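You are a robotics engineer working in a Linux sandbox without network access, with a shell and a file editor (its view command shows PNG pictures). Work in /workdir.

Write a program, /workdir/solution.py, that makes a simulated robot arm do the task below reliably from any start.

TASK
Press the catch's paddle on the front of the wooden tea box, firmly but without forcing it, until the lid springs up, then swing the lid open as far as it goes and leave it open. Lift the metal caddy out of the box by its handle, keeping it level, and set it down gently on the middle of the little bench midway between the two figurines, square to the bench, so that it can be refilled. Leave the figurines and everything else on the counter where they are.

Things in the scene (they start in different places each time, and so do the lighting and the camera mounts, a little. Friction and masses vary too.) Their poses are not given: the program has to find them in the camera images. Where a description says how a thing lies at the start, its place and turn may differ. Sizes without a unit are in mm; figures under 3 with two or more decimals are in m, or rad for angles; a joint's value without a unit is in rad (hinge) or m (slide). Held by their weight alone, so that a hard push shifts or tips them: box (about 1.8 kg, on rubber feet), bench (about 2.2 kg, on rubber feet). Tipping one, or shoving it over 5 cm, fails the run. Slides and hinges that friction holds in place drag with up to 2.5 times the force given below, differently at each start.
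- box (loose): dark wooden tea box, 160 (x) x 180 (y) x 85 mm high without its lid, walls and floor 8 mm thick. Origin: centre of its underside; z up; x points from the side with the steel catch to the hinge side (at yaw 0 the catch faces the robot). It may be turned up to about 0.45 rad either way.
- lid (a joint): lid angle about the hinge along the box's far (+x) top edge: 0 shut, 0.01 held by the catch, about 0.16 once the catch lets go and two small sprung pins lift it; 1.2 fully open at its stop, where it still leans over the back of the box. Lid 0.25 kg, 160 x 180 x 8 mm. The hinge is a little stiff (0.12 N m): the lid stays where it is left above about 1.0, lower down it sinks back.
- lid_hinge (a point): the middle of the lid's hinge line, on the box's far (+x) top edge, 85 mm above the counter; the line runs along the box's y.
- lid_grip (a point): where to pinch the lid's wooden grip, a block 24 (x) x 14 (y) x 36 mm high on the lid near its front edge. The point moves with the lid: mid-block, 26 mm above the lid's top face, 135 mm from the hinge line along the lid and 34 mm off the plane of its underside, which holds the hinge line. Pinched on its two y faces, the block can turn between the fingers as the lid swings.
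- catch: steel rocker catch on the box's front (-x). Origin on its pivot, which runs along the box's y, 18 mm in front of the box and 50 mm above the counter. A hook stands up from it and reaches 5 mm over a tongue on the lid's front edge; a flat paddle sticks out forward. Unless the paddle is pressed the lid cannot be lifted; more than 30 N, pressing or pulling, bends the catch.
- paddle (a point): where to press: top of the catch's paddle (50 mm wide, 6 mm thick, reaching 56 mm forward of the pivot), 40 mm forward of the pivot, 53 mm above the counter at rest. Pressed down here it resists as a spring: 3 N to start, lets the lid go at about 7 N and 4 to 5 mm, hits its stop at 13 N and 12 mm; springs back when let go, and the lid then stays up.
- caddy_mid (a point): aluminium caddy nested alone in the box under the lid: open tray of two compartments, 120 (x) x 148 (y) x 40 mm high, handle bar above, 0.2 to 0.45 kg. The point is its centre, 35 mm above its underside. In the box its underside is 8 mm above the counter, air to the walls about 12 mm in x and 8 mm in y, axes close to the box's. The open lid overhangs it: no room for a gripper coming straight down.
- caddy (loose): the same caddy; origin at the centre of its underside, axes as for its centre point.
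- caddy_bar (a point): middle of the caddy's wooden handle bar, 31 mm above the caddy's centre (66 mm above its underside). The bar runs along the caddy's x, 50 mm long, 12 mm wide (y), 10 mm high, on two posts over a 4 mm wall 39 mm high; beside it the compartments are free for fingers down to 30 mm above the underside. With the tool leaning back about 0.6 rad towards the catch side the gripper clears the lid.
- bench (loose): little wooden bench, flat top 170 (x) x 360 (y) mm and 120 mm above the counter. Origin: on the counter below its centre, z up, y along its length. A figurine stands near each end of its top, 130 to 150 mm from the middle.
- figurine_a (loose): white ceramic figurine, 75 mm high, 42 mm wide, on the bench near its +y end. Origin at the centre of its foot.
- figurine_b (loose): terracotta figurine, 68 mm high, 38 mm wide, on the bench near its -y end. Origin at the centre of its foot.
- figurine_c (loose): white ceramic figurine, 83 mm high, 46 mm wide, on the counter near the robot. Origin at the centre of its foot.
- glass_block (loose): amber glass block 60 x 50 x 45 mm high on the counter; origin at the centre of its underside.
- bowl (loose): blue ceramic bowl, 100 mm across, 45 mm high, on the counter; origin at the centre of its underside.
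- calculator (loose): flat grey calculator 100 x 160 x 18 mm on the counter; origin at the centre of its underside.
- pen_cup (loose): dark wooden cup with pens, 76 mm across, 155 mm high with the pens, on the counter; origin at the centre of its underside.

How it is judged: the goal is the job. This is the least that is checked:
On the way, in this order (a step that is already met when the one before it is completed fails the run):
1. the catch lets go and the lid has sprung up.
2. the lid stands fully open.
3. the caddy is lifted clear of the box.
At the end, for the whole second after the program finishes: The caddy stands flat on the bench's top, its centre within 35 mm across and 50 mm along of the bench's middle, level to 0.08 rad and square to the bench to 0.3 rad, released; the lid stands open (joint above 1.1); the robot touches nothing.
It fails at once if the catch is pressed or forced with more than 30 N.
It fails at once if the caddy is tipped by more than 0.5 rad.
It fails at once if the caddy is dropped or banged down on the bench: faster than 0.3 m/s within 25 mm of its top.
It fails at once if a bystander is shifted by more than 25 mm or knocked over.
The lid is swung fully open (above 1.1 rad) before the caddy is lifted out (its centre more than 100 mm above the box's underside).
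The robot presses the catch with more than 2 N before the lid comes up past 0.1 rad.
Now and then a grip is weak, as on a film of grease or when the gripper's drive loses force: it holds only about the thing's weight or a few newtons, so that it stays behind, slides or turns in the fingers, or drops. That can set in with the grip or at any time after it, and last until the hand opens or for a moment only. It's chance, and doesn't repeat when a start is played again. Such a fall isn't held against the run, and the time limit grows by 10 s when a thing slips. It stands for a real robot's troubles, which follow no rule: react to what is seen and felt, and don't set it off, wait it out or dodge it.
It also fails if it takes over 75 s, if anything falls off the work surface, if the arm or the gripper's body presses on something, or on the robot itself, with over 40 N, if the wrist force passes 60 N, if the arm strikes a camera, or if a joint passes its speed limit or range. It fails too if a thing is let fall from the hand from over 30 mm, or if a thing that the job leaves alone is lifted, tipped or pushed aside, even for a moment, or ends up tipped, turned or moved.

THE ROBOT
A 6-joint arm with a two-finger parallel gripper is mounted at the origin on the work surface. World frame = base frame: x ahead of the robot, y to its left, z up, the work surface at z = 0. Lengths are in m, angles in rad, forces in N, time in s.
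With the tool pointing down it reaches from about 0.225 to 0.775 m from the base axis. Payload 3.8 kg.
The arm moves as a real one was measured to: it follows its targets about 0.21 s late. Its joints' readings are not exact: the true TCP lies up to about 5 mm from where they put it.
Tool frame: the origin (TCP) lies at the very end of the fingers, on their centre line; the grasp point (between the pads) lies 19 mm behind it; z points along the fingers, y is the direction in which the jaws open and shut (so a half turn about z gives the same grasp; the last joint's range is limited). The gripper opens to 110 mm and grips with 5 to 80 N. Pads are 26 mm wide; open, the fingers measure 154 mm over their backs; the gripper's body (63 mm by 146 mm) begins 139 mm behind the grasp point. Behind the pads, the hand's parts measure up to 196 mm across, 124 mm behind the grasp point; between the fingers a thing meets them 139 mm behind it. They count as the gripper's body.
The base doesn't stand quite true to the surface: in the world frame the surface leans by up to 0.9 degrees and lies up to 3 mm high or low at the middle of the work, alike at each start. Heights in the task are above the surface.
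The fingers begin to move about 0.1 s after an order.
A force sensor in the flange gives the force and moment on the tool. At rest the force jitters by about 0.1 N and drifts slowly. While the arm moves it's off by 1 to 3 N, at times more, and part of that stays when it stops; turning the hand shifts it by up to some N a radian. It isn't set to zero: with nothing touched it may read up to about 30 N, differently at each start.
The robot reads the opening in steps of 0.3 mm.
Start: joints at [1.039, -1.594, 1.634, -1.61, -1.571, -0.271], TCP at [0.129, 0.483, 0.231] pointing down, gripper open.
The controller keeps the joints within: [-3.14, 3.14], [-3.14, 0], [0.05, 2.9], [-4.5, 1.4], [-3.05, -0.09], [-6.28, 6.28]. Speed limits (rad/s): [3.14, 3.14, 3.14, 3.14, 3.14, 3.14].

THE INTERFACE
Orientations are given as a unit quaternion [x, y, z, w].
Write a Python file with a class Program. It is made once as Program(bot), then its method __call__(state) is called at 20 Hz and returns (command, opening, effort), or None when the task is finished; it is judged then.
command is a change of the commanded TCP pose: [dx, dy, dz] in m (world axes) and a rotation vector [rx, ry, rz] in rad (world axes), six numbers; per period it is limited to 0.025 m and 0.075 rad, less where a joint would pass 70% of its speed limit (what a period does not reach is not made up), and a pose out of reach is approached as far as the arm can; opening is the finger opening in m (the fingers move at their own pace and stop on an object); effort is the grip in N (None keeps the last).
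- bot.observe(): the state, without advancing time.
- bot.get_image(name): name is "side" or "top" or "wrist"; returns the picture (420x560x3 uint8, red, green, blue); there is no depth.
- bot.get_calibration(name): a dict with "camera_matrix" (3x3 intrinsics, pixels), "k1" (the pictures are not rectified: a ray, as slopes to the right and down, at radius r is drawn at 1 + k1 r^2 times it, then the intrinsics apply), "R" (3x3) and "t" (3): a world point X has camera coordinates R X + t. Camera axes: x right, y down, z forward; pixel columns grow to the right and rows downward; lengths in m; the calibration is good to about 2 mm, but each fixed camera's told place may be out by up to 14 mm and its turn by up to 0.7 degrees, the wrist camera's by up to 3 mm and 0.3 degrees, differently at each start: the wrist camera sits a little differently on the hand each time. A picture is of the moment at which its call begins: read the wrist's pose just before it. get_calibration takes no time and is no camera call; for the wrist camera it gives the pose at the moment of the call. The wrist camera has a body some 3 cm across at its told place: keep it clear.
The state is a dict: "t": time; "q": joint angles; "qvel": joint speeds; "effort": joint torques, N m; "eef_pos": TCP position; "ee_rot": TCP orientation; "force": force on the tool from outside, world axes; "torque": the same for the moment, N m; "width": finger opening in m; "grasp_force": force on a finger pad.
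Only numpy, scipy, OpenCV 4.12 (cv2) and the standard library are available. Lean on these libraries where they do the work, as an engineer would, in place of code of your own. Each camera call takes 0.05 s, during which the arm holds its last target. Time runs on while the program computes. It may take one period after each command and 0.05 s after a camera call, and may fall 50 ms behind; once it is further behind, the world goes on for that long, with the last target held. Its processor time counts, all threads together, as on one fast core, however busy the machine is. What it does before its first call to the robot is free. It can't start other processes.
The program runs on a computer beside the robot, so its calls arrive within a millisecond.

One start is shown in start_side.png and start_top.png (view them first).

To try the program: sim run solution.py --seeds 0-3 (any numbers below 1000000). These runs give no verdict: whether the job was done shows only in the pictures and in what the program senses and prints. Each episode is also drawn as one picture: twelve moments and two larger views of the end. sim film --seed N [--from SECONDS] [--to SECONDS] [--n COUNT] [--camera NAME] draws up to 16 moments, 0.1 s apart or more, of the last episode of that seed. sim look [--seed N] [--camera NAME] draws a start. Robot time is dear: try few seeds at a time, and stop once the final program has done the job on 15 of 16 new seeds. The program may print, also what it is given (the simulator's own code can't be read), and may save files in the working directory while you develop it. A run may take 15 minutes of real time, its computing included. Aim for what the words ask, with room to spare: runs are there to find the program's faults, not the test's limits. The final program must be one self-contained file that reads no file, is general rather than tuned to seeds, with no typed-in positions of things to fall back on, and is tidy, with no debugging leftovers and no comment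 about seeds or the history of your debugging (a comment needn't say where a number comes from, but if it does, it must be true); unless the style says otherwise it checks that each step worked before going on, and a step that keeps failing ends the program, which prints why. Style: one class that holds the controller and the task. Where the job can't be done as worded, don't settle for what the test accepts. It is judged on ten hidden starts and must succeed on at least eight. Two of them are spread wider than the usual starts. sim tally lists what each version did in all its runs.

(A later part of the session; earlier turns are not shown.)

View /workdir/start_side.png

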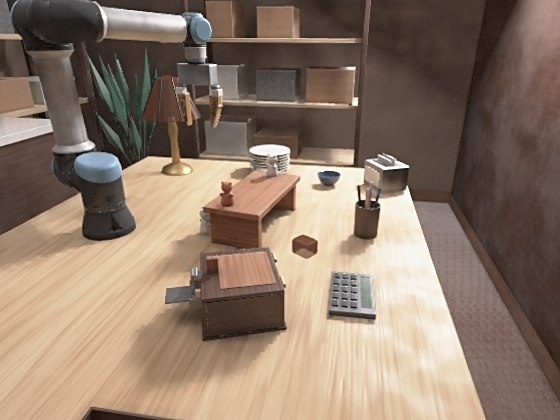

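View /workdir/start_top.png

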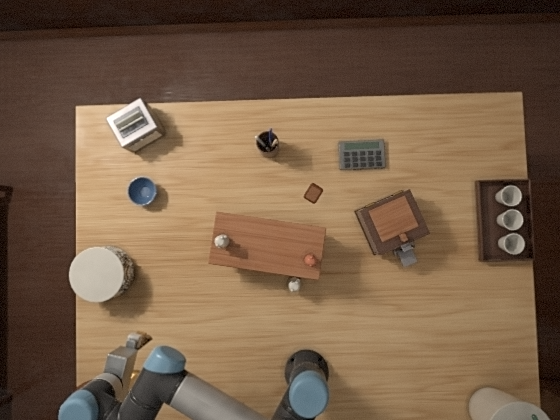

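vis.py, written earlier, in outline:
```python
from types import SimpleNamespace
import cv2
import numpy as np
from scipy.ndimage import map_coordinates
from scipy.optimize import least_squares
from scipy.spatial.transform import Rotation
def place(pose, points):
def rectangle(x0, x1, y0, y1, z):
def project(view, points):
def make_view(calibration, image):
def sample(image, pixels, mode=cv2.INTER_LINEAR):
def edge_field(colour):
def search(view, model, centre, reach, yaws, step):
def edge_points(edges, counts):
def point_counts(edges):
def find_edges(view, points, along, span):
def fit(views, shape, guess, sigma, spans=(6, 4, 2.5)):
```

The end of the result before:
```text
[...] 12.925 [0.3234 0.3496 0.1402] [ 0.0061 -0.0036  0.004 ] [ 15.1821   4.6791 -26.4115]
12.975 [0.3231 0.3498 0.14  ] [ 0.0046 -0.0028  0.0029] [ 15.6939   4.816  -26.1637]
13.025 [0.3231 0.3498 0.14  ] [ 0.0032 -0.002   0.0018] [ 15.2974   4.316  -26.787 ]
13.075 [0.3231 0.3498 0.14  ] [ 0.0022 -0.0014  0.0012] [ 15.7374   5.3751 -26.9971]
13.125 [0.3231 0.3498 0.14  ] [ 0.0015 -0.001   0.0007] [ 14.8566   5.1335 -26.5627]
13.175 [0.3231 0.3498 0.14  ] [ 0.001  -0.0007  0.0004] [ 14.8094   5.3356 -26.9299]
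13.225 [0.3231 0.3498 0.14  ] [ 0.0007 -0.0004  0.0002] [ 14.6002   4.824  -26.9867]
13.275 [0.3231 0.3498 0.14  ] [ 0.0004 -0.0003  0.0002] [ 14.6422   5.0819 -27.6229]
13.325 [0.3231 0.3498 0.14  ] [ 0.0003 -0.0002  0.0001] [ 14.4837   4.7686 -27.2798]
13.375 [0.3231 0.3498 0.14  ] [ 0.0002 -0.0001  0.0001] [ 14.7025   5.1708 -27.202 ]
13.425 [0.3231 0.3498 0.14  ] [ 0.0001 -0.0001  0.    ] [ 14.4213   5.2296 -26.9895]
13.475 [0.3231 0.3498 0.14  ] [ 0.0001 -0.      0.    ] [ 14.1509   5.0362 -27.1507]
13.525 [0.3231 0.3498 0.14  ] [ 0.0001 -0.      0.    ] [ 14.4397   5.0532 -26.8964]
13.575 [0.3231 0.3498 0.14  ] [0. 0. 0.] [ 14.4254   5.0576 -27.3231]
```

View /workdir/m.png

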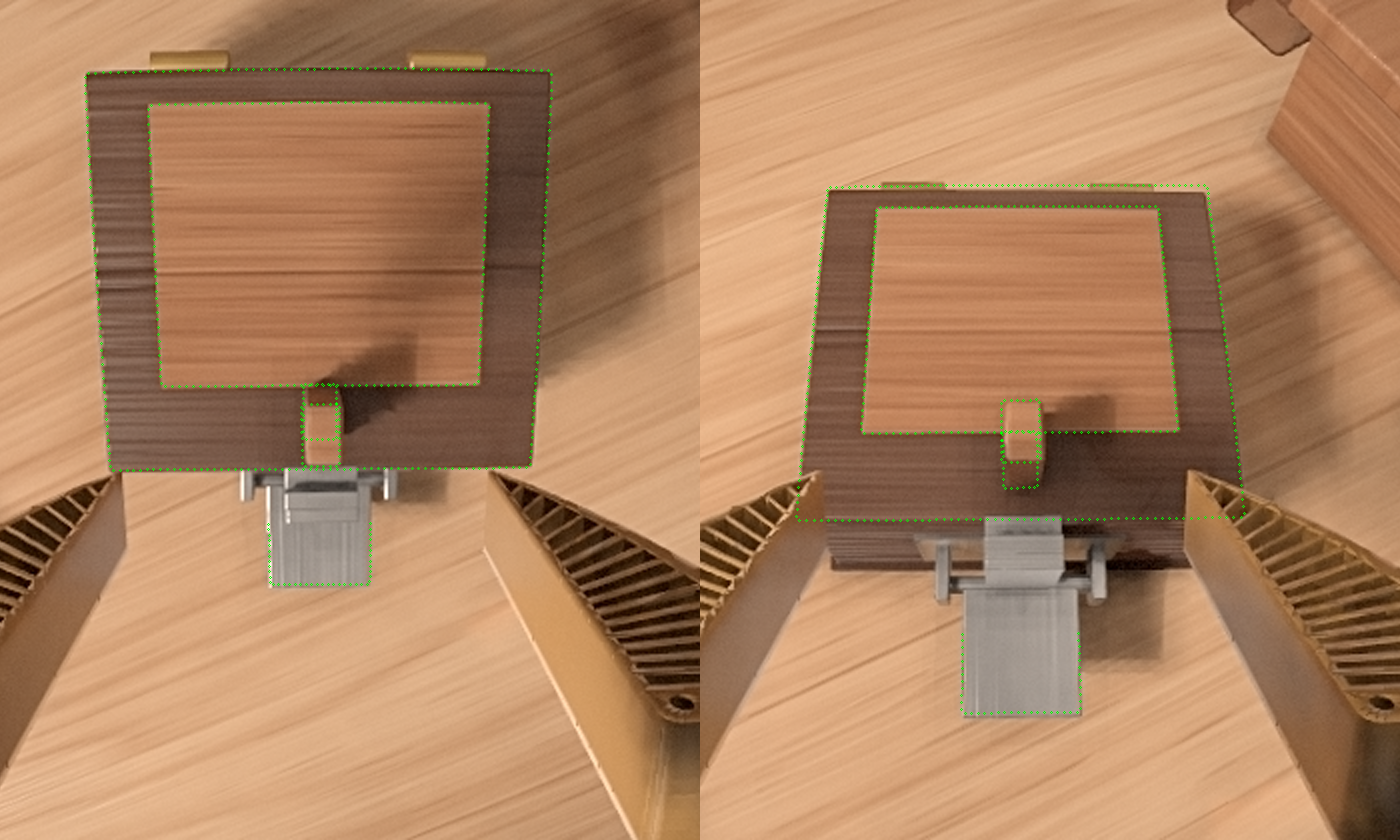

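```bash
cd /workdir; cat > models.py <<'E'


# ------------------------------------------------------------------ things

HINGE = np.array([0.08, 0, 0.085])
PADDLE = np.array([-0.138, 0, 0.053])
LID_GRIP = np.array([-0.055, 0, 0.119])          # with the lid shut
LID_STOP = 1.2
LID_OUTLINE = rectangle(-0.08, 0.08, -0.09, 0.09, 0.093)
LID_INLAY = rectangle(-0.042, 0.068, -0.066, 0.066, 0.094)
LID_UNDERSIDE = rectangle(-0.08, 0.08, -0.09, 0.09, 0.085)[[0, 2, 3]]
PADDLE_OUTLINE = rectangle(-0.154, -0.115, -0.025, 0.025, 0.053)[[0, 2, 3]]
SHUT_BOX = np.vstack([LID_OUTLINE, LID_INLAY, PADDLE_OUTLINE])
BENCH_HEIGHT = 0.12
BENCH = rectangle(-0.085, 0.085, -0.18, 0.18, BENCH_HEIGHT)


def pitched(points, angle, about):
    """Points turned about an axis along y."""
    c, s = np.cos(angle), np.sin(angle)
    return (points - about) @ np.array([[c, 0, -s], [0, 1, 0], [s, 0, c]]) + about


def tool(yaw, lean=0.0):
    """Hand pointing down, jaws along the yawed y axis, camera on the far side, leaning back by lean."""
    return Rotation.from_euler("ZY", [yaw, np.pi - lean])
E
(cat vis.py models.py; cat <<'E'
import pickle
class Program:
    def __init__(s,bot):
        s.bot=bot; s.g=None; s.open=0.11; s.eff=20; s.shots=[]; s.log=[]; s.tag=''
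    def __call__(s,st):
        s.st=st
        if s.g is None:
            s.p=st['eef_pos'].copy(); s.r=Rotation.from_quat(st['ee_rot']); s.g=s.run()
        s.log.append((st,s.p.copy(),s.r.as_quat(),s.tag))
        c=next(s.g,None)
        if c is None: pickle.dump((s.box,s.bench,s.shots,s.log),open('/workdir/data/p2_%d.pkl'%(s.box[1]*1000),'wb'))
        return None if c is None else (c,s.open,s.eff)
    def step(s,pn,rn):
        c=np.r_[pn-s.p,(rn*s.r.inv()).as_rotvec()];s.p,s.r=pn,rn
        return c
    def wait(s,n):
        for i in range(n): yield np.zeros(6)
    def move(s,p,r,v=0.35,w=1.2,n2=9):
        p0,r0=s.p.copy(),s.r; rv=(r*r0.inv()).as_rotvec()
        T=max(1.5*np.linalg.norm(p-p0)/v,1.5*np.linalg.norm(rv)/w,0.4); n=int(T*20)+1
        for i in range(1,n+1):
            u=i/n;u=u*u*(3-2*u)
            yield s.step(p0+u*(p-p0),Rotation.from_rotvec(u*rv)*r0)
        yield from s.wait(n2)
    def shot(s,n='wrist'):
        s.shots.append((n,s.bot.get_calibration(n),s.bot.get_image(n),s.st));return make_view(*s.shots[-1][1:3])
    def run(s):
        v=s.shot('top')
        s.box=box=search(v,SHUT_BOX,[.55,0,0],(.25,.5),np.arange(-.8,.81,.04),.004)[0]
        s.bench=search(v,BENCH,[.55,0,0],(.25,.5),np.arange(-.8,.81,.04),.004)[0]
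        yield from s.move(s.p+[0.04,-0.01,0.06],s.r,n2=0)
        yield from s.move(place(box,[-.08,0,.24]),tool(box[3],.1));v=s.shot()
        box,sc=search(v,SHUT_BOX,box[:3],(.05,.05),box[3]+np.arange(-.08,.09,.02),.002)
        s.box,q=fit([v],lambda p:place(p,SHUT_BOX),box,[.01,.01,.005,.05]);box=s.box;print(box,sc,q)
        s.open=0;s.tag='app'
        yield from s.move(place(box,PADDLE+[0,0,.016]),tool(box[3]),v=.2)
        f0=s.st['force'];zc=None;s.tag='press'
        while 1:
            f=(s.st['force']-f0)[2]
            if zc is None and f>2: zc=s.st['eef_pos'][2]
            if f>11 or (zc and s.p[2]<zc-.008) or s.p[2]<.03: break
            yield s.step(s.p-[0,0,.0007],s.r)
        yield from s.wait(10);print('contact',zc,box[2]+.053);s.shot();s.tag='up'
        yield from s.move(place(box,PADDLE+[0,0,.05]),s.r,n2=0);s.open=.11
        yield from s.move(place(box,[-.08,0,.22]),tool(box[3],.1));s.shot()
        s.open=.045
        G=lambda a:place(box,pitched(LID_GRIP,a,HINGE))-[0,0,.009]
        yield from s.move(G(.16)+[0,0,.035],tool(box[3]),n2=0)
        yield from s.move(G(.16),tool(box[3]));s.shot()
        s.tag='close';s.open=0;s.eff=10;yield from s.wait(20)
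        s.tag='swing'
        for u in np.linspace(0,1,70):
            yield s.step(G(.16+1.05*u*u*(3-2*u)),s.r)
        yield from s.wait(10);s.shot();s.open=.045;s.tag='rel';yield from s.wait(10)
        yield from s.move(s.p+[0,0,.07],s.r,n2=0);s.open=.11
        yield from s.move(place(box,[-.1,0,.28]),tool(box[3],.5));s.shot()
        yield from s.move(place(box,[-.08,0,.18]),tool(box[3],.6));s.shot();s.open=.04
        yield from s.move(place(box,[-.04,0,.13]),tool(box[3],.6));s.shot();s.shot('top');s.shot('side')
E
) > probe2.py; sim run probe2.py --seeds 2-3; python3 -c "
import pickle,glob,cv2,numpy as np
np.set_printoptions(precision=1,suppress=True,linewidth=150)
from vis import *
for k,f in enumerate(sorted(glob.glob('data/p2_*'))):
    box,_,s,log=pickle.load(open(f,'rb')); I=[x[2][...,::-1] for x in s][2:]
    cv2.imwrite(f'm{k}.png',np.vstack([np.hstack(I[i:i+3]) for i in (0,3,6)]));print(f)
    R=Rotation.from_euler('z',-box[3]);last=''
    for i,(st,p,r,tag) in enumerate(log):
        if tag!=last and tag in('press','close'): f0=st['force']
        last=tag
        if tag in('press','close','swing','rel') and i%2 and st['t']<20: print(tag,round(st['t'],2),R.apply(p-box[:3])*1e3,R.apply(st['eef_pos']-p)*1e3,R.apply(st['force']-f0),round(st['width']*1e3,1),round(st['grasp_force'],1))
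"
```

View /workdir/m0.png

View /workdir/m1.png

```text
seed 2: ran (21.17 s, 0.67 s of it while the program computed)
  peaks (forces smoothed over 0.04 s; joint_speed as a share of its limit): {'wrist_N': 12.99, 'joint_speed': 0.43}
  printed:
    [ 0.5222084   0.14248435  0.00075142 -0.37117977] 0.8135105758997679 0.8552036199095022
    contact 0.05718338182420485 0.05375141540956956
seed 3: ran (23.04 s, 0.69 s of it while the program computed)
  peaks (forces smoothed over 0.04 s; joint_speed as a share of its limit): {'wrist_N': 14.64, 'joint_speed': 0.45}
  printed:
    [ 0.49786507 -0.31884095 -0.00245613  0.07244144] 0.7857443983709851 0.9227272727272727
    contact 0.04976728860424547 0.050543870546935106
seed 2 drawn, picture: /workdir/pics/film_12_2.png
seed 3 drawn, picture: /workdir/pics/film_12_3.png
2 run
data/p2_-318.pkl
press 7.24 [-138.    -0.    68.3] [ 0.  -0.   0.8] [0. 0. 0.] 0.5 0.0
press 7.34 [-138.    -0.    66.9] [ 0.  -0.   1.9] [-0.3 -0.1  0.4] 0.5 0.0
press 7.44 [-138.    -0.    65.5] [ 0.  -0.   2.4] [-0.6  0.2 -0.1] 0.5 0.0
press 7.54 [-138.    -0.    64.1] [ 0.  -0.   2.6] [-0.1  0.1  0.1] 0.5 0.0
press 7.64 [-138.    -0.    62.7] [ 0.  -0.   2.7] [-0.6  0.  -0.2] 0.5 0.0
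press 7.74 [-138.    -0.    61.3] [ 0.  -0.   2.8] [-0.3  0.  -0. ] 0.5 0.0
press 7.84 [-138.    -0.    59.9] [ 0.  -0.   2.8] [-0.4  0.2 -0.1] 0.5 0.0
press 7.94 [-138.    -0.    58.5] [ 0.  -0.   2.8] [-0.6  0.2  0.3] 0.5 0.0
press 8.04 [-138.    -0.    57.1] [ 0.  -0.   2.8] [-0.4  0.5  0.3] 0.5 0.0
press 8.14 [-138.    -0.    55.7] [ 0.  -0.   2.8] [-0.5  0.3  0.2] 0.5 0.0
press 8.24 [-138.    -0.    54.3] [ 0.  -0.   2.8] [-0.5  0.2 -0.3] 0.5 0.0
press 8.34 [-138.    -0.    52.9] [ 0.  -0.   2.8] [-0.4 -0.1 -0. ] 0.5 0.0
press 8.44 [-138.    -0.    51.5] [0.  0.  2.8] [-0.2  0.4  0.1] 0.5 0.0
press 8.54 [-138.    -0.    50.1] [-0.   0.   2.7] [-0.5  0.1 -0.1] 0.5 0.0
press 8.64 [-138.    -0.    48.7] [ 0.1 -0.2  3. ] [-1.8  1.9  5.5] 0.5 2.7
press 8.74 [-138.    -0.    47.3] [ 0.1 -0.2  3.1] [-2.1  2.6  6.9] 0.5 3.6
press 8.84 [-138.    -0.    45.9] [ 0.1 -0.2  3.2] [-2.8  2.8  8.3] 0.5 4.3
press 8.94 [-138.    -0.    44.5] [ 0.1 -0.3  3.2] [-2.6  3.1 10.1] 0.5 5.2
press 9.04 [-138.    -0.    43.8] [ 0.1 -0.3  2.6] [-3.   3.8 11.7] 0.5 6.0
press 9.14 [-138.    -0.    43.8] [ 0.1 -0.3  1.6] [-3.1  3.4 12.7] 0.5 6.6
press 9.24 [-138.    -0.    43.8] [ 0.2 -0.4  1.1] [-3.4  3.8 13.4] 0.5 6.9
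press 9.34 [-138.    -0.    43.8] [ 0.2 -0.4  0.9] [-3.6  4.  13.6] 0.5 7.0
press 9.44 [-138.    -0.    43.8] [ 0.2 -0.4  0.8] [-3.3  4.  13.7] 0.5 7.0
close 12.59 [-47.9   0.  131.1] [0. 0. 0.] [-0.2 -0.1 -0.5] 45.0 0.0
close 12.69 [-47.9   0.  131.1] [ 0. -0.  0.] [-0.  -0.1 -0. ] 19.2 0.0
close 12.79 [-47.9   0.  131.1] [ 0.  -0.5  0.2] [-0.1 -3.6  0.3] 13.0 10.0
close 12.89 [-47.9   0.  131.1] [-0.  -0.5  0.2] [-0.2 -3.7 -0.2] 13.0 10.0
close 12.99 [-47.9   0.  131.1] [-0.  -0.5  0.2] [-0.2 -3.4 -0.2] 13.0 10.0
close 13.09 [-47.9   0.  131.1] [-0.  -0.5  0.2] [-0.1 -3.5  0. ] 13.0 10.0
close 13.19 [-47.9   0.  131.1] [-0.  -0.5  0.2] [-0.3 -3.6 -0.1] 13.0 10.0
close 13.29 [-47.9   0.  131.1] [-0.  -0.5  0.2] [-0.1 -3.5  0. ] 13.0 10.0
close 13.39 [-47.9   0.  131.1] [-0.  -0.5  0.2] [-0.2 -3.4 -0.5] 13.0 10.0
close 13.49 [-47.9   0.  131.1] [-0.  -0.5  0.2] [-0.1 -3.4  0.1] 13.0 10.0
swing 13.59 [-47.8   0.  131.2] [-0.1 -0.5  0.1] [-0.1 -3.5 -0.2] 13.0 10.0
swing 13.69 [-47.5   0.  131.8] [-0.3 -0.5 -0.5] [-0.3 -3.6 -0.5] 13.0 10.0
swing 13.79 [-47.    0.  133.1] [-0.8 -0.4 -1.6] [-0.5 -4.  -2.6] 13.0 10.0
swing 13.89 [-46.1  -0.  134.9] [-1.5 -0.4 -2.9] [-0.5 -4.5 -4.3] 13.0 10.0
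swing 13.99 [-45.    0.  137.3] [-2.  -0.4 -3.9] [-0.7 -4.5 -4.3] 13.0 10.0
swing 14.09 [-43.6   0.  140.1] [-2.6 -0.4 -4.9] [-1.2 -4.3 -5.1] 13.0 10.0
swing 14.19 [-41.9  -0.  143.3] [-3.2 -0.4 -5.9] [-0.6 -4.7 -5.4] 13.0 10.0
swing 14.29 [-39.8  -0.  146.9] [-3.8 -0.4 -6.7] [-0.4 -4.7 -6. ] 13.0 10.0
swing 14.39 [-37.5   0.  150.7] [-4.5 -0.4 -7.4] [-1.2 -5.4 -5.7] 13.0 10.0
swing 14.49 [-34.8   0.  154.8] [-5.2 -0.5 -7.9] [-1.  -4.6 -5.8] 13.0 10.0
swing 14.59 [-31.7   0.  159.1] [-5.9 -0.5 -8.4] [-1.8 -5.1 -5.5] 13.0 10.0
swing 14.69 [-28.3  -0.  163.4] [-6.5 -0.5 -8.7] [-2.  -4.9 -5.7] 13.0 10.0
swing 14.79 [-24.6   0.  167.8] [-7.2 -0.6 -8.9] [-2.2 -5.1 -5.5] 12.8 10.0
swing 14.89 [-20.6  -0.  172.2] [-7.9 -0.5 -8.9] [-2.7 -5.  -4.8] 12.8 10.0
swing 14.99 [-16.3   0.  176.6] [-8.6 -0.6 -8.9] [-2.7 -5.3 -5. ] 12.8 10.0
swing 15.09 [-11.7  -0.  180.8] [-9.2 -0.6 -8.8] [-2.9 -5.5 -4.7] 12.8 10.0
swing 15.19 [ -6.8  -0.  184.8] [-9.7 -0.6 -8.5] [-2.5 -5.  -3.9] 12.8 10.0
swing 15.29 [ -1.8  -0.  188.7] [-10.2  -0.7  -8.1] [-3.8 -5.4 -3.7] 12.8 10.0
swing 15.39 [  3.5  -0.  192.3] [-10.6  -0.7  -7.7] [-3.  -4.7 -3.7] 12.8 10.0
swing 15.49 [  8.8   0.  195.6] [-10.9  -0.7  -7.2] [-3.7 -5.  -3.4] 12.8 10.0
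swing 15.59 [ 14.2  -0.  198.7] [-11.1  -0.7  -6.7] [-4.2 -4.9 -3.1] 12.8 10.0
swing 15.69 [ 19.6  -0.  201.4] [-11.2  -0.7  -6.1] [-3.4 -4.8 -2.7] 12.8 10.0
swing 15.79 [ 24.9  -0.  203.9] [-11.2  -0.7  -5.5] [-3.7 -4.7 -2.3] 12.8 10.0
swing 15.89 [ 30.1  -0.  206. ] [-11.1  -0.7  -4.8] [-4.1 -5.  -2. ] 12.8 10.0
swing 15.99 [ 35.2   0.  207.8] [-10.9  -0.7  -4.2] [-4.1 -5.  -2.1] 12.8 10.0
swing 16.09 [ 40.   -0.  209.4] [-10.5  -0.7  -3.6] [-5.1 -4.4 -1.9] 12.8 10.0
swing 16.19 [ 44.6  -0.  210.6] [-10.   -0.7  -3. ] [-4.4 -4.7 -0.7] 12.8 10.0
swing 16.29 [ 48.8  -0.  211.7] [-9.4 -0.7 -2.5] [-4.6 -4.3  0.1] 12.8 10.0
swing 16.39 [ 52.6   0.  212.5] [-8.7 -0.7 -2. ] [-4.9 -4.5  0.2] 12.8 10.0
swing 16.49 [ 55.9   0.  213.1] [-7.9 -0.7 -1.5] [-4.7 -4.1 -0.2] 12.8 10.0
swing 16.59 [ 58.8   0.  213.6] [-7.  -0.7 -1.2] [-4.6 -3.5  0.3] 12.8 10.0
swing 16.69 [ 61.1   0.  213.9] [-6.  -0.7 -0.9] [-4.6 -4.3  0.4] 12.8 10.0
swing 16.79 [ 62.7   0.  214.1] [-4.9 -0.7 -0.5] [-4.5 -3.7  0.6] 12.8 10.0
swing 16.89 [ 63.8   0.  214.3] [-3.7 -0.7 -0.3] [-4.8 -3.4  0.4] 12.8 10.0
swing 16.99 [ 64.2  -0.  214.3] [-2.4 -0.7 -0.1] [-4.  -3.7  0.9] 12.8 10.0
swing 17.09 [ 64.2  -0.  214.3] [-1.3 -0.6  0. ] [-3.9 -3.3  1.3] 12.8 10.0
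swing 17.19 [ 64.2  -0.  214.3] [-0.9 -0.7  0.1] [-3.8 -3.6  1.3] 12.8 10.0
swing 17.29 [ 64.2  -0.  214.3] [-0.7 -0.7  0.1] [-3.9 -3.7  1. ] 12.8 10.0
swing 17.39 [ 64.2  -0.  214.3] [-0.6 -0.7  0.1] [-4.1 -3.6  1.1] 12.8 10.0
swing 17.49 [ 64.2  -0.  214.3] [-0.6 -0.7  0.1] [-3.9 -3.4  1.2] 12.8 10.0
rel 17.64 [ 64.2  -0.  214.3] [-0.6 -0.7  0.1] [-4.  -3.4  1. ] 12.8 10.0
rel 17.74 [ 64.2  -0.  214.3] [-0.  -0.1  0. ] [-0.3  0.6 -0.4] 35.9 0.0
rel 17.84 [ 64.2  -0.  214.3] [ 0. -0.  0.] [ 0.   0.  -0.2] 43.9 0.0
rel 17.94 [ 64.2  -0.  214.3] [ 0. -0. -0.] [-0.  -0.  -0.3] 45.0 0.0
rel 18.04 [ 64.2  -0.  214.3] [ 0. -0. -0.] [-0.1 -0.1 -0.4] 45.0 0.0
rel 18.14 [ 64.2  -0.  223.1] [-0.   0.  -8.7] [ 0.1 -0.6 -1. ] 45.0 0.0
rel 18.24 [ 64.2  -0.  243.5] [ -0.1   0.1 -25.4] [ 0.8 -0.3 -2.1] 45.0 0.0
rel 18.34 [ 64.2  -0.  266.2] [ -0.    0.  -36.7] [ 0.6  0.6 -1.4] 45.0 0.0
rel 18.44 [ 64.2  -0.  281.9] [  0.3  -0.3 -34.8] [-0.3  0.9 -0.6] 45.0 0.0
rel 18.54 [ 62.1  -0.  284.3] [  2.6  -0.5 -19.3] [0.6 0.3 0.6] 45.0 0.0
rel 18.64 [ 47.1   0.  283.9] [16.4 -0.4 -7.9] [ 1.6 -0.1  0.2] 54.0 0.0
rel 18.74 [ 21.6  -0.  283.2] [34.8 -0.3 -2.5] [ 2.6  0.2 -0.8] 90.4 0.0
rel 18.84 [ -9.7  -0.  282.4] [49.8 -0.8  0.3] [ 1.4  0.  -0.1] 107.7 0.0
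rel 18.94 [-42.2   0.  281.5] [57.6 -1.6  2.1] [2.1 0.1 1.3] 109.6 0.0
rel 19.04 [-71.2   0.  280.8] [56.7 -1.9  2.7] [ 0.8  0.2 -0.1] 109.9 0.0
rel 19.14 [-92.    0.  280.2] [47.2 -1.6  2.4] [-0.  -0.6 -1.7] 110.1 0.0
rel 19.24 [-100.    0.  280.] [29.4 -0.9  1.5] [-1.3 -0.8  0.6] 110.1 0.0
rel 19.34 [-100.    0.  280.] [12.7 -0.5  0.6] [-2.1 -0.6 -0.1] 110.1 0.0
rel 19.44 [-100.    0.  280.] [ 4.9 -0.3  0.2] [-1.  -0.3  0.3] 110.1 0.0
rel 19.54 [-100.    0.  280.] [ 1.9 -0.2  0.1] [ 0.4 -0.4  0.1] 110.1 0.0
rel 19.64 [-100.    0.  280.] [ 0.7 -0.1  0.1] [ 0.2 -0.5  0.6] 110.1 0.0
rel 19.79 [-99.3  -0.  276.6] [-0.5 -0.   3.4] [ 0.6 -0.6  0.7] 110.1 0.0
rel 19.89 [-94.8   0.  254.1] [-4.6 -0.2 24.2] [ 0.3 -0.4  2.4] 110.1 0.0
rel 19.99 [-88.3   0.  221.7] [-8.8 -0.7 46.2] [-0.5  0.   2.7] 110.1 0.0
data/p2_142.pkl
press 5.72 [-138.     0.    67.6] [0.1 0.  1.4] [-0.1  0.1  0.3] 0.5 0.0
press 5.82 [-138.     0.    66.2] [0.  0.  2.2] [0.  0.3 0.1] 0.5 0.0
press 5.92 [-138.     0.    64.8] [0.  0.  2.6] [-0.3  0.1  0.4] 0.5 0.0
press 6.02 [-138.     0.    63.4] [0.  0.  2.7] [-0.3  0.3  0.1] 0.5 0.0
press 6.12 [-138.    0.   62.] [0.  0.  2.8] [-0.3  0.3 -0. ] 0.5 0.0
press 6.22 [-138.     0.    60.6] [0.  0.  2.8] [0.3 0.2 0. ] 0.5 0.0
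press 6.32 [-138.     0.    59.2] [0.  0.  2.8] [ 0.4 -0.1 -0.1] 0.5 0.0
press 6.42 [-138.     0.    57.8] [0.  0.  2.8] [ 0.2  0.2 -0.2] 0.5 0.0
press 6.52 [-138.     0.    56.4] [0.  0.  2.8] [-0.4 -0.3 -0.1] 0.5 0.0
press 6.62 [-138.    0.   55.] [-0.   0.   2.8] [-0.3 -0.2 -0.2] 0.5 0.0
press 6.72 [-138.     0.    53.6] [0.  0.1 2.8] [-0.3  0.3  3.2] 0.5 1.9
press 6.82 [-138.     0.    52.2] [0.1 0.1 3. ] [-1.4  0.   6. ] 0.5 2.9
press 6.92 [-138.     0.    50.8] [0.1 0.1 3.1] [-2.3 -0.5  7.6] 0.5 3.6
press 7.02 [-138.     0.    49.4] [0.1 0.2 3.1] [-2.7 -0.8  8.9] 0.5 4.3
press 7.12 [-138.    0.   48.] [0.2 0.2 3.2] [-3.2 -0.9 10. ] 0.5 5.1
press 7.22 [-138.    0.   48.] [0.2 0.2 1.9] [-3.8 -0.7 11.1] 0.5 5.8
press 7.32 [-138.    0.   48.] [0.3 0.3 1.1] [-4.5 -1.4 11.7] 0.5 6.2
press 7.42 [-138.    0.   48.] [0.3 0.3 0.8] [-3.8 -0.9 12. ] 0.5 6.3
press 7.52 [-138.    0.   48.] [0.3 0.3 0.7] [-4.1 -1.  12.2] 0.5 6.4
press 7.62 [-138.    0.   48.] [0.3 0.3 0.6] [-4.  -1.2 12.3] 0.5 6.4
close 10.67 [-47.9   0.  131.1] [-0.   0.   0.1] [0. 0. 0.] 45.0 0.0
close 10.77 [-47.9   0.  131.1] [ 0.  -0.   0.1] [ 0.  -0.4  0.2] 35.9 0.0
close 10.87 [-47.9   0.  131.1] [-0.1 -0.5 -0.1] [-0.9 -3.4  0.2] 13.0 10.0
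close 10.97 [-47.9   0.  131.1] [-0.1 -0.4 -0.1] [-1.1 -3.7  0.4] 13.0 10.0
close 11.07 [-47.9   0.  131.1] [-0.  -0.4 -0.1] [-0.9 -4.   0.4] 13.0 10.0
close 11.17 [-47.9   0.  131.1] [-0.  -0.4 -0.1] [-0.9 -3.9  0.4] 13.0 10.0
close 11.27 [-47.9   0.  131.1] [-0.  -0.4 -0.1] [-0.5 -4.   0.4] 13.0 10.0
close 11.37 [-47.9   0.  131.1] [-0.  -0.4 -0.1] [-0.6 -3.8  0.5] 13.0 10.0
close 11.47 [-47.9   0.  131.1] [-0.  -0.4 -0.1] [-0.8 -3.9  0.1] 13.0 10.0
close 11.57 [-47.9   0.  131.1] [-0.  -0.4 -0.1] [-1.  -4.1  0.1] 13.0 10.0
swing 11.67 [-47.9   0.  131.1] [-0.  -0.4 -0.1] [-0.8 -4.   0.5] 13.0 10.0
swing 11.77 [-47.7   0.  131.4] [-0.2 -0.4 -0.4] [-1.  -3.7  0.3] 13.0 10.0
swing 11.87 [-47.3   0.  132.4] [-0.6 -0.4 -1.3] [-0.4 -3.3 -1.6] 13.0 10.0
swing 11.97 [-46.6   0.  133.9] [-1.2 -0.5 -2.5] [-0.7 -3.3 -2.8] 13.0 10.0
swing 12.07 [-45.6  -0.  136. ] [-1.8 -0.5 -3.6] [-0.5 -3.5 -3.6] 13.0 10.0
swing 12.17 [-44.3  -0.  138.6] [-2.4 -0.5 -4.7] [-1.1 -2.8 -4.5] 13.0 10.0
swing 12.27 [-42.8   0.  141.6] [-3.  -0.5 -5.7] [-0.7 -3.8 -4.1] 13.0 10.0
swing 12.37 [-40.9   0.  145. ] [-3.7 -0.5 -6.6] [-1.9 -3.5 -4.7] 13.0 10.0
swing 12.47 [-38.7  -0.  148.8] [-4.3 -0.5 -7.3] [-2.1 -4.6 -4.6] 13.0 10.0
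swing 12.57 [-36.2  -0.  152.7] [-5.  -0.6 -8. ] [-2.4 -4.3 -4.7] 13.0 10.0
swing 12.67 [-33.3  -0.  156.9] [-5.7 -0.6 -8.5] [-3.3 -5.  -3.8] 13.0 10.0
swing 12.77 [-30.1   0.  161.2] [-6.4 -0.6 -8.8] [-3.6 -4.6 -3.3] 13.0 10.0
swing 12.87 [-26.5  -0.  165.6] [-7.1 -0.6 -9.1] [-4.8 -4.5 -2.4] 13.0 10.0
swing 12.97 [-22.7   0.  170. ] [-7.8 -0.7 -9.2] [-4.4 -5.6 -2.5] 13.0 10.0
swing 13.07 [-18.5  -0.  174.4] [-8.4 -0.7 -9.2] [-4.7 -5.6 -2.7] 13.0 10.0
swing 13.17 [-14.   -0.  178.7] [-9.  -0.7 -9.1] [-5.1 -5.9 -1.3] 13.0 10.0
swing 13.27 [ -9.3   0.  182.8] [-9.6 -0.7 -8.9] [-5.8 -5.3 -1.4] 13.0 10.0
swing 13.37 [ -4.3   0.  186.8] [-10.1  -0.7  -8.6] [-5.6 -6.4 -1.1] 13.0 10.0
swing 13.47 [  0.8   0.  190.5] [-10.5  -0.7  -8.2] [-5.9 -6.6 -0.4] 13.0 10.0
swing 13.57 [  6.1  -0.  194. ] [-10.8  -0.8  -7.7] [-6.3 -6.6 -0.4] 13.0 10.0
swing 13.67 [ 11.5   0.  197.2] [-11.   -0.7  -7.2] [-5.2 -7.  -0.1] 13.0 10.0
swing 13.77 [ 16.9  -0.  200.1] [-11.1  -0.8  -6.6] [-5.3 -6.8 -0.6] 13.0 10.0
swing 13.87 [ 22.3  -0.  202.7] [-11.2  -0.8  -6. ] [-5.3 -7.2 -0.1] 13.0 10.0
swing 13.97 [ 27.5  -0.  205. ] [-11.1  -0.8  -5.3] [-5.8 -6.9  1. ] 13.0 10.0
swing 14.07 [ 32.7   0.  206.9] [-10.9  -0.8  -4.7] [-4.8 -7.1  1.1] 13.0 10.0
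swing 14.17 [ 37.7  -0.  208.6] [-10.5  -0.8  -4. ] [-4.3 -7.   1.7] 13.0 10.0
swing 14.27 [ 42.3   0.  210. ] [-10.1  -0.8  -3.5] [-5.6 -6.8  1.2] 13.0 10.0
swing 14.37 [ 46.7  -0.  211.2] [-9.5 -0.8 -2.9] [-4.6 -7.1  1.5] 13.0 10.0
swing 14.47 [ 50.7  -0.  212.1] [-8.9 -0.8 -2.3] [-5.2 -7.2  2.2] 13.0 10.0
swing 14.57 [ 54.3   0.  212.8] [-8.1 -0.8 -1.9] [-5.2 -6.7  2.8] 13.0 10.0
swing 14.67 [ 57.4  -0.  213.4] [-7.2 -0.8 -1.5] [-4.4 -6.2  3. ] 13.0 10.0
swing 14.77 [ 60.   -0.  213.8] [-6.3 -0.8 -1.1] [-4.8 -6.8  2.5] 13.0 10.0
swing 14.87 [ 62.  -0. 214.] [-5.2 -0.8 -0.8] [-4.3 -7.   2.5] 13.0 10.0
swing 14.97 [ 63.4   0.  214.2] [-4.  -0.8 -0.6] [-4.8 -7.   2.9] 13.0 10.0
swing 15.07 [ 64.1  -0.  214.3] [-2.7 -0.8 -0.4] [-4.8 -6.6  3. ] 13.0 10.0
swing 15.17 [ 64.2   0.  214.3] [-1.5 -0.8 -0.2] [-5.  -6.7  2.7] 13.0 10.0
swing 15.27 [ 64.2   0.  214.3] [-0.8 -0.8 -0.1] [-4.5 -6.8  2.7] 13.0 10.0
swing 15.37 [ 64.2   0.  214.3] [-0.5 -0.8 -0.1] [-4.5 -6.5  2.7] 13.0 10.0
swing 15.47 [ 64.2   0.  214.3] [-0.3 -0.8 -0. ] [-4.4 -6.6  2.9] 13.0 10.0
swing 15.57 [ 64.2   0.  214.3] [-0.3 -0.8 -0. ] [-4.6 -6.1  2.8] 13.0 10.0
rel 15.72 [ 64.2   0.  214.3] [-0.3 -0.8 -0. ] [-4.3 -6.8  2.9] 13.0 10.0
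rel 15.82 [ 64.2   0.  214.3] [-0.1 -0.3  0. ] [-0.7  0.7  0.2] 22.1 0.0
rel 15.92 [ 64.2   0.  214.3] [ 0. -0.  0.] [-1.2  0.3  0.2] 42.0 0.0
rel 16.02 [ 64.2   0.  214.3] [0. 0. 0.] [-0.6 -0.2  0.4] 44.7 0.0
rel 16.12 [ 64.2   0.  214.3] [-0.  0. -0.] [-0.7  0.   0.4] 45.0 0.0
rel 16.22 [ 64.2   0.  216.7] [ 0.   0.  -2.4] [-0.8  0.1  0.2] 45.0 0.0
rel 16.32 [ 64.2   0.  232.5] [ -0.1  -0.1 -17. ] [-0.6  0.2 -1.1] 45.0 0.0
rel 16.42 [ 64.2   0.  255.1] [ -0.1  -0.  -32.3] [ 0.3 -0.  -1.5] 45.0 0.0
rel 16.52 [ 64.2   0.  275.5] [  0.2   0.1 -37.6] [ 0.2 -0.9 -0.9] 45.0 0.0
rel 16.62 [ 64.2   0.  284.3] [  0.5   0.2 -27.8] [-0.8  0.1 -0.8] 45.0 0.0
rel 16.72 [ 56.2   0.  284.1] [  8.4   0.3 -12.7] [ 0.4 -0.6  0.8] 45.0 0.0
rel 16.82 [ 35.4  -0.  283.6] [25.8  0.1 -4.7] [ 1.5 -0.8  0.6] 71.0 0.0
rel 16.92 [  6.4   0.  282.8] [43.4  0.1 -1. ] [ 3.3 -0.9  1.7] 103.2 0.0
rel 17.02 [-26.1   0.  281.9] [55.6  0.6  1.2] [3.  0.5 0.4] 109.1 0.0
rel 17.12 [-57.4   0.  281.1] [59.8  1.3  2.4] [ 0.2  1.6 -0.3] 109.9 0.0
rel 17.22 [-82.9   0.  280.4] [55.2  1.8  2.7] [-0.8  0.6 -0.3] 109.9 0.0
rel 17.32 [-97.9   0.  280.1] [41.6  1.9  2.1] [-1.3  1.3  0.7] 110.1 0.0
rel 17.42 [-100.    0.  280.] [21.4  1.5  1.1] [-2.4  0.5 -0.7] 110.1 0.0
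rel 17.52 [-100.    0.  280.] [8.8 0.9 0.5] [-1.6  0.1 -0.4] 110.1 0.0
rel 17.62 [-100.    0.  280.] [3.4 0.5 0.3] [-0.4 -0.3  0.1] 110.1 0.0
rel 17.72 [-100.    0.  280.] [1.3 0.2 0.2] [-0.2 -0.2 -0.5] 110.1 0.0
rel 17.82 [-100.    0.  280.] [0.5 0.1 0.1] [ 0.2 -0.1 -0.5] 110.1 0.0
rel 17.97 [-97.5  -0.  267.4] [-2.3  0.1 12.4] [ 0.  -0.   0.2] 110.1 0.0
rel 18.07 [-91.7  -0.  238.3] [-6.7  0.3 36.4] [-0.5 -0.   2.7] 110.1 0.0
rel 18.17 [-85.2   0.  205.9] [-9.3  0.8 52.4] [ 0.3 -0.2  1.8] 110.1 0.0
rel 18.27 [-80.7   0.  183.4] [-8.3  1.3 49.5] [-0.4  0.2  0.2] 110.1 0.0
rel 18.37 [-80.  -0. 180.] [-4.2  1.2 27.3] [ 0.  -0.3 -0.8] 110.1 0.0
rel 18.47 [-80.  -0. 180.] [-1.8  0.6 11.3] [-0.4  0.6 -0.9] 110.1 0.0
rel 18.57 [-80.  -0. 180.] [-0.7  0.3  4.4] [-0.7  0.6 -1.2] 110.1 0.0
rel 18.67 [-80.  -0. 180.] [-0.3  0.1  1.8] [-0.1  0.  -0.2] 110.1 0.0
rel 18.77 [-80.  -0. 180.] [-0.1  0.   0.6] [-0.2  0.2 -0.2] 110.1 0.0
rel 18.92 [-75.   -0.  173.7] [-4.9 -0.   6.4] [-1.1  0.2  0.3] 110.1 0.0
rel 19.02 [-63.3  -0.  159.1] [-14.2   0.2  18.3] [-1.5  0.1  0.1] 84.1 0.0
rel 19.12 [-50.4   0.  143. ] [-20.5   0.4  26.3] [-0.8 -0.3  1. ] 48.7 0.0
rel 19.22 [-41.4  -0.  131.7] [-19.5   0.5  25. ] [-0.7 -0.4 -0.1] 41.0 0.0
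rel 19.32 [-40.   0. 130.] [-11.    0.4  14. ] [ 0.1  0.1 -0.8] 40.2 0.0
rel 19.42 [-40.   0. 130.] [-4.8  0.1  5.9] [-0.3 -0.2 -1.6] 39.9 0.0
rel 19.52 [-40.   0. 130.] [-1.9 -0.   2.3] [-0.4 -0.1 -0.5] 39.9 0.0
rel 19.62 [-40.   0. 130.] [-0.8 -0.   0.9] [-1.3 -0.5 -0.3] 39.9 0.0
rel 19.72 [-40.   0. 130.] [-0.3 -0.   0.3] [-0.5 -0.3 -0.1] 39.9 0.0
```

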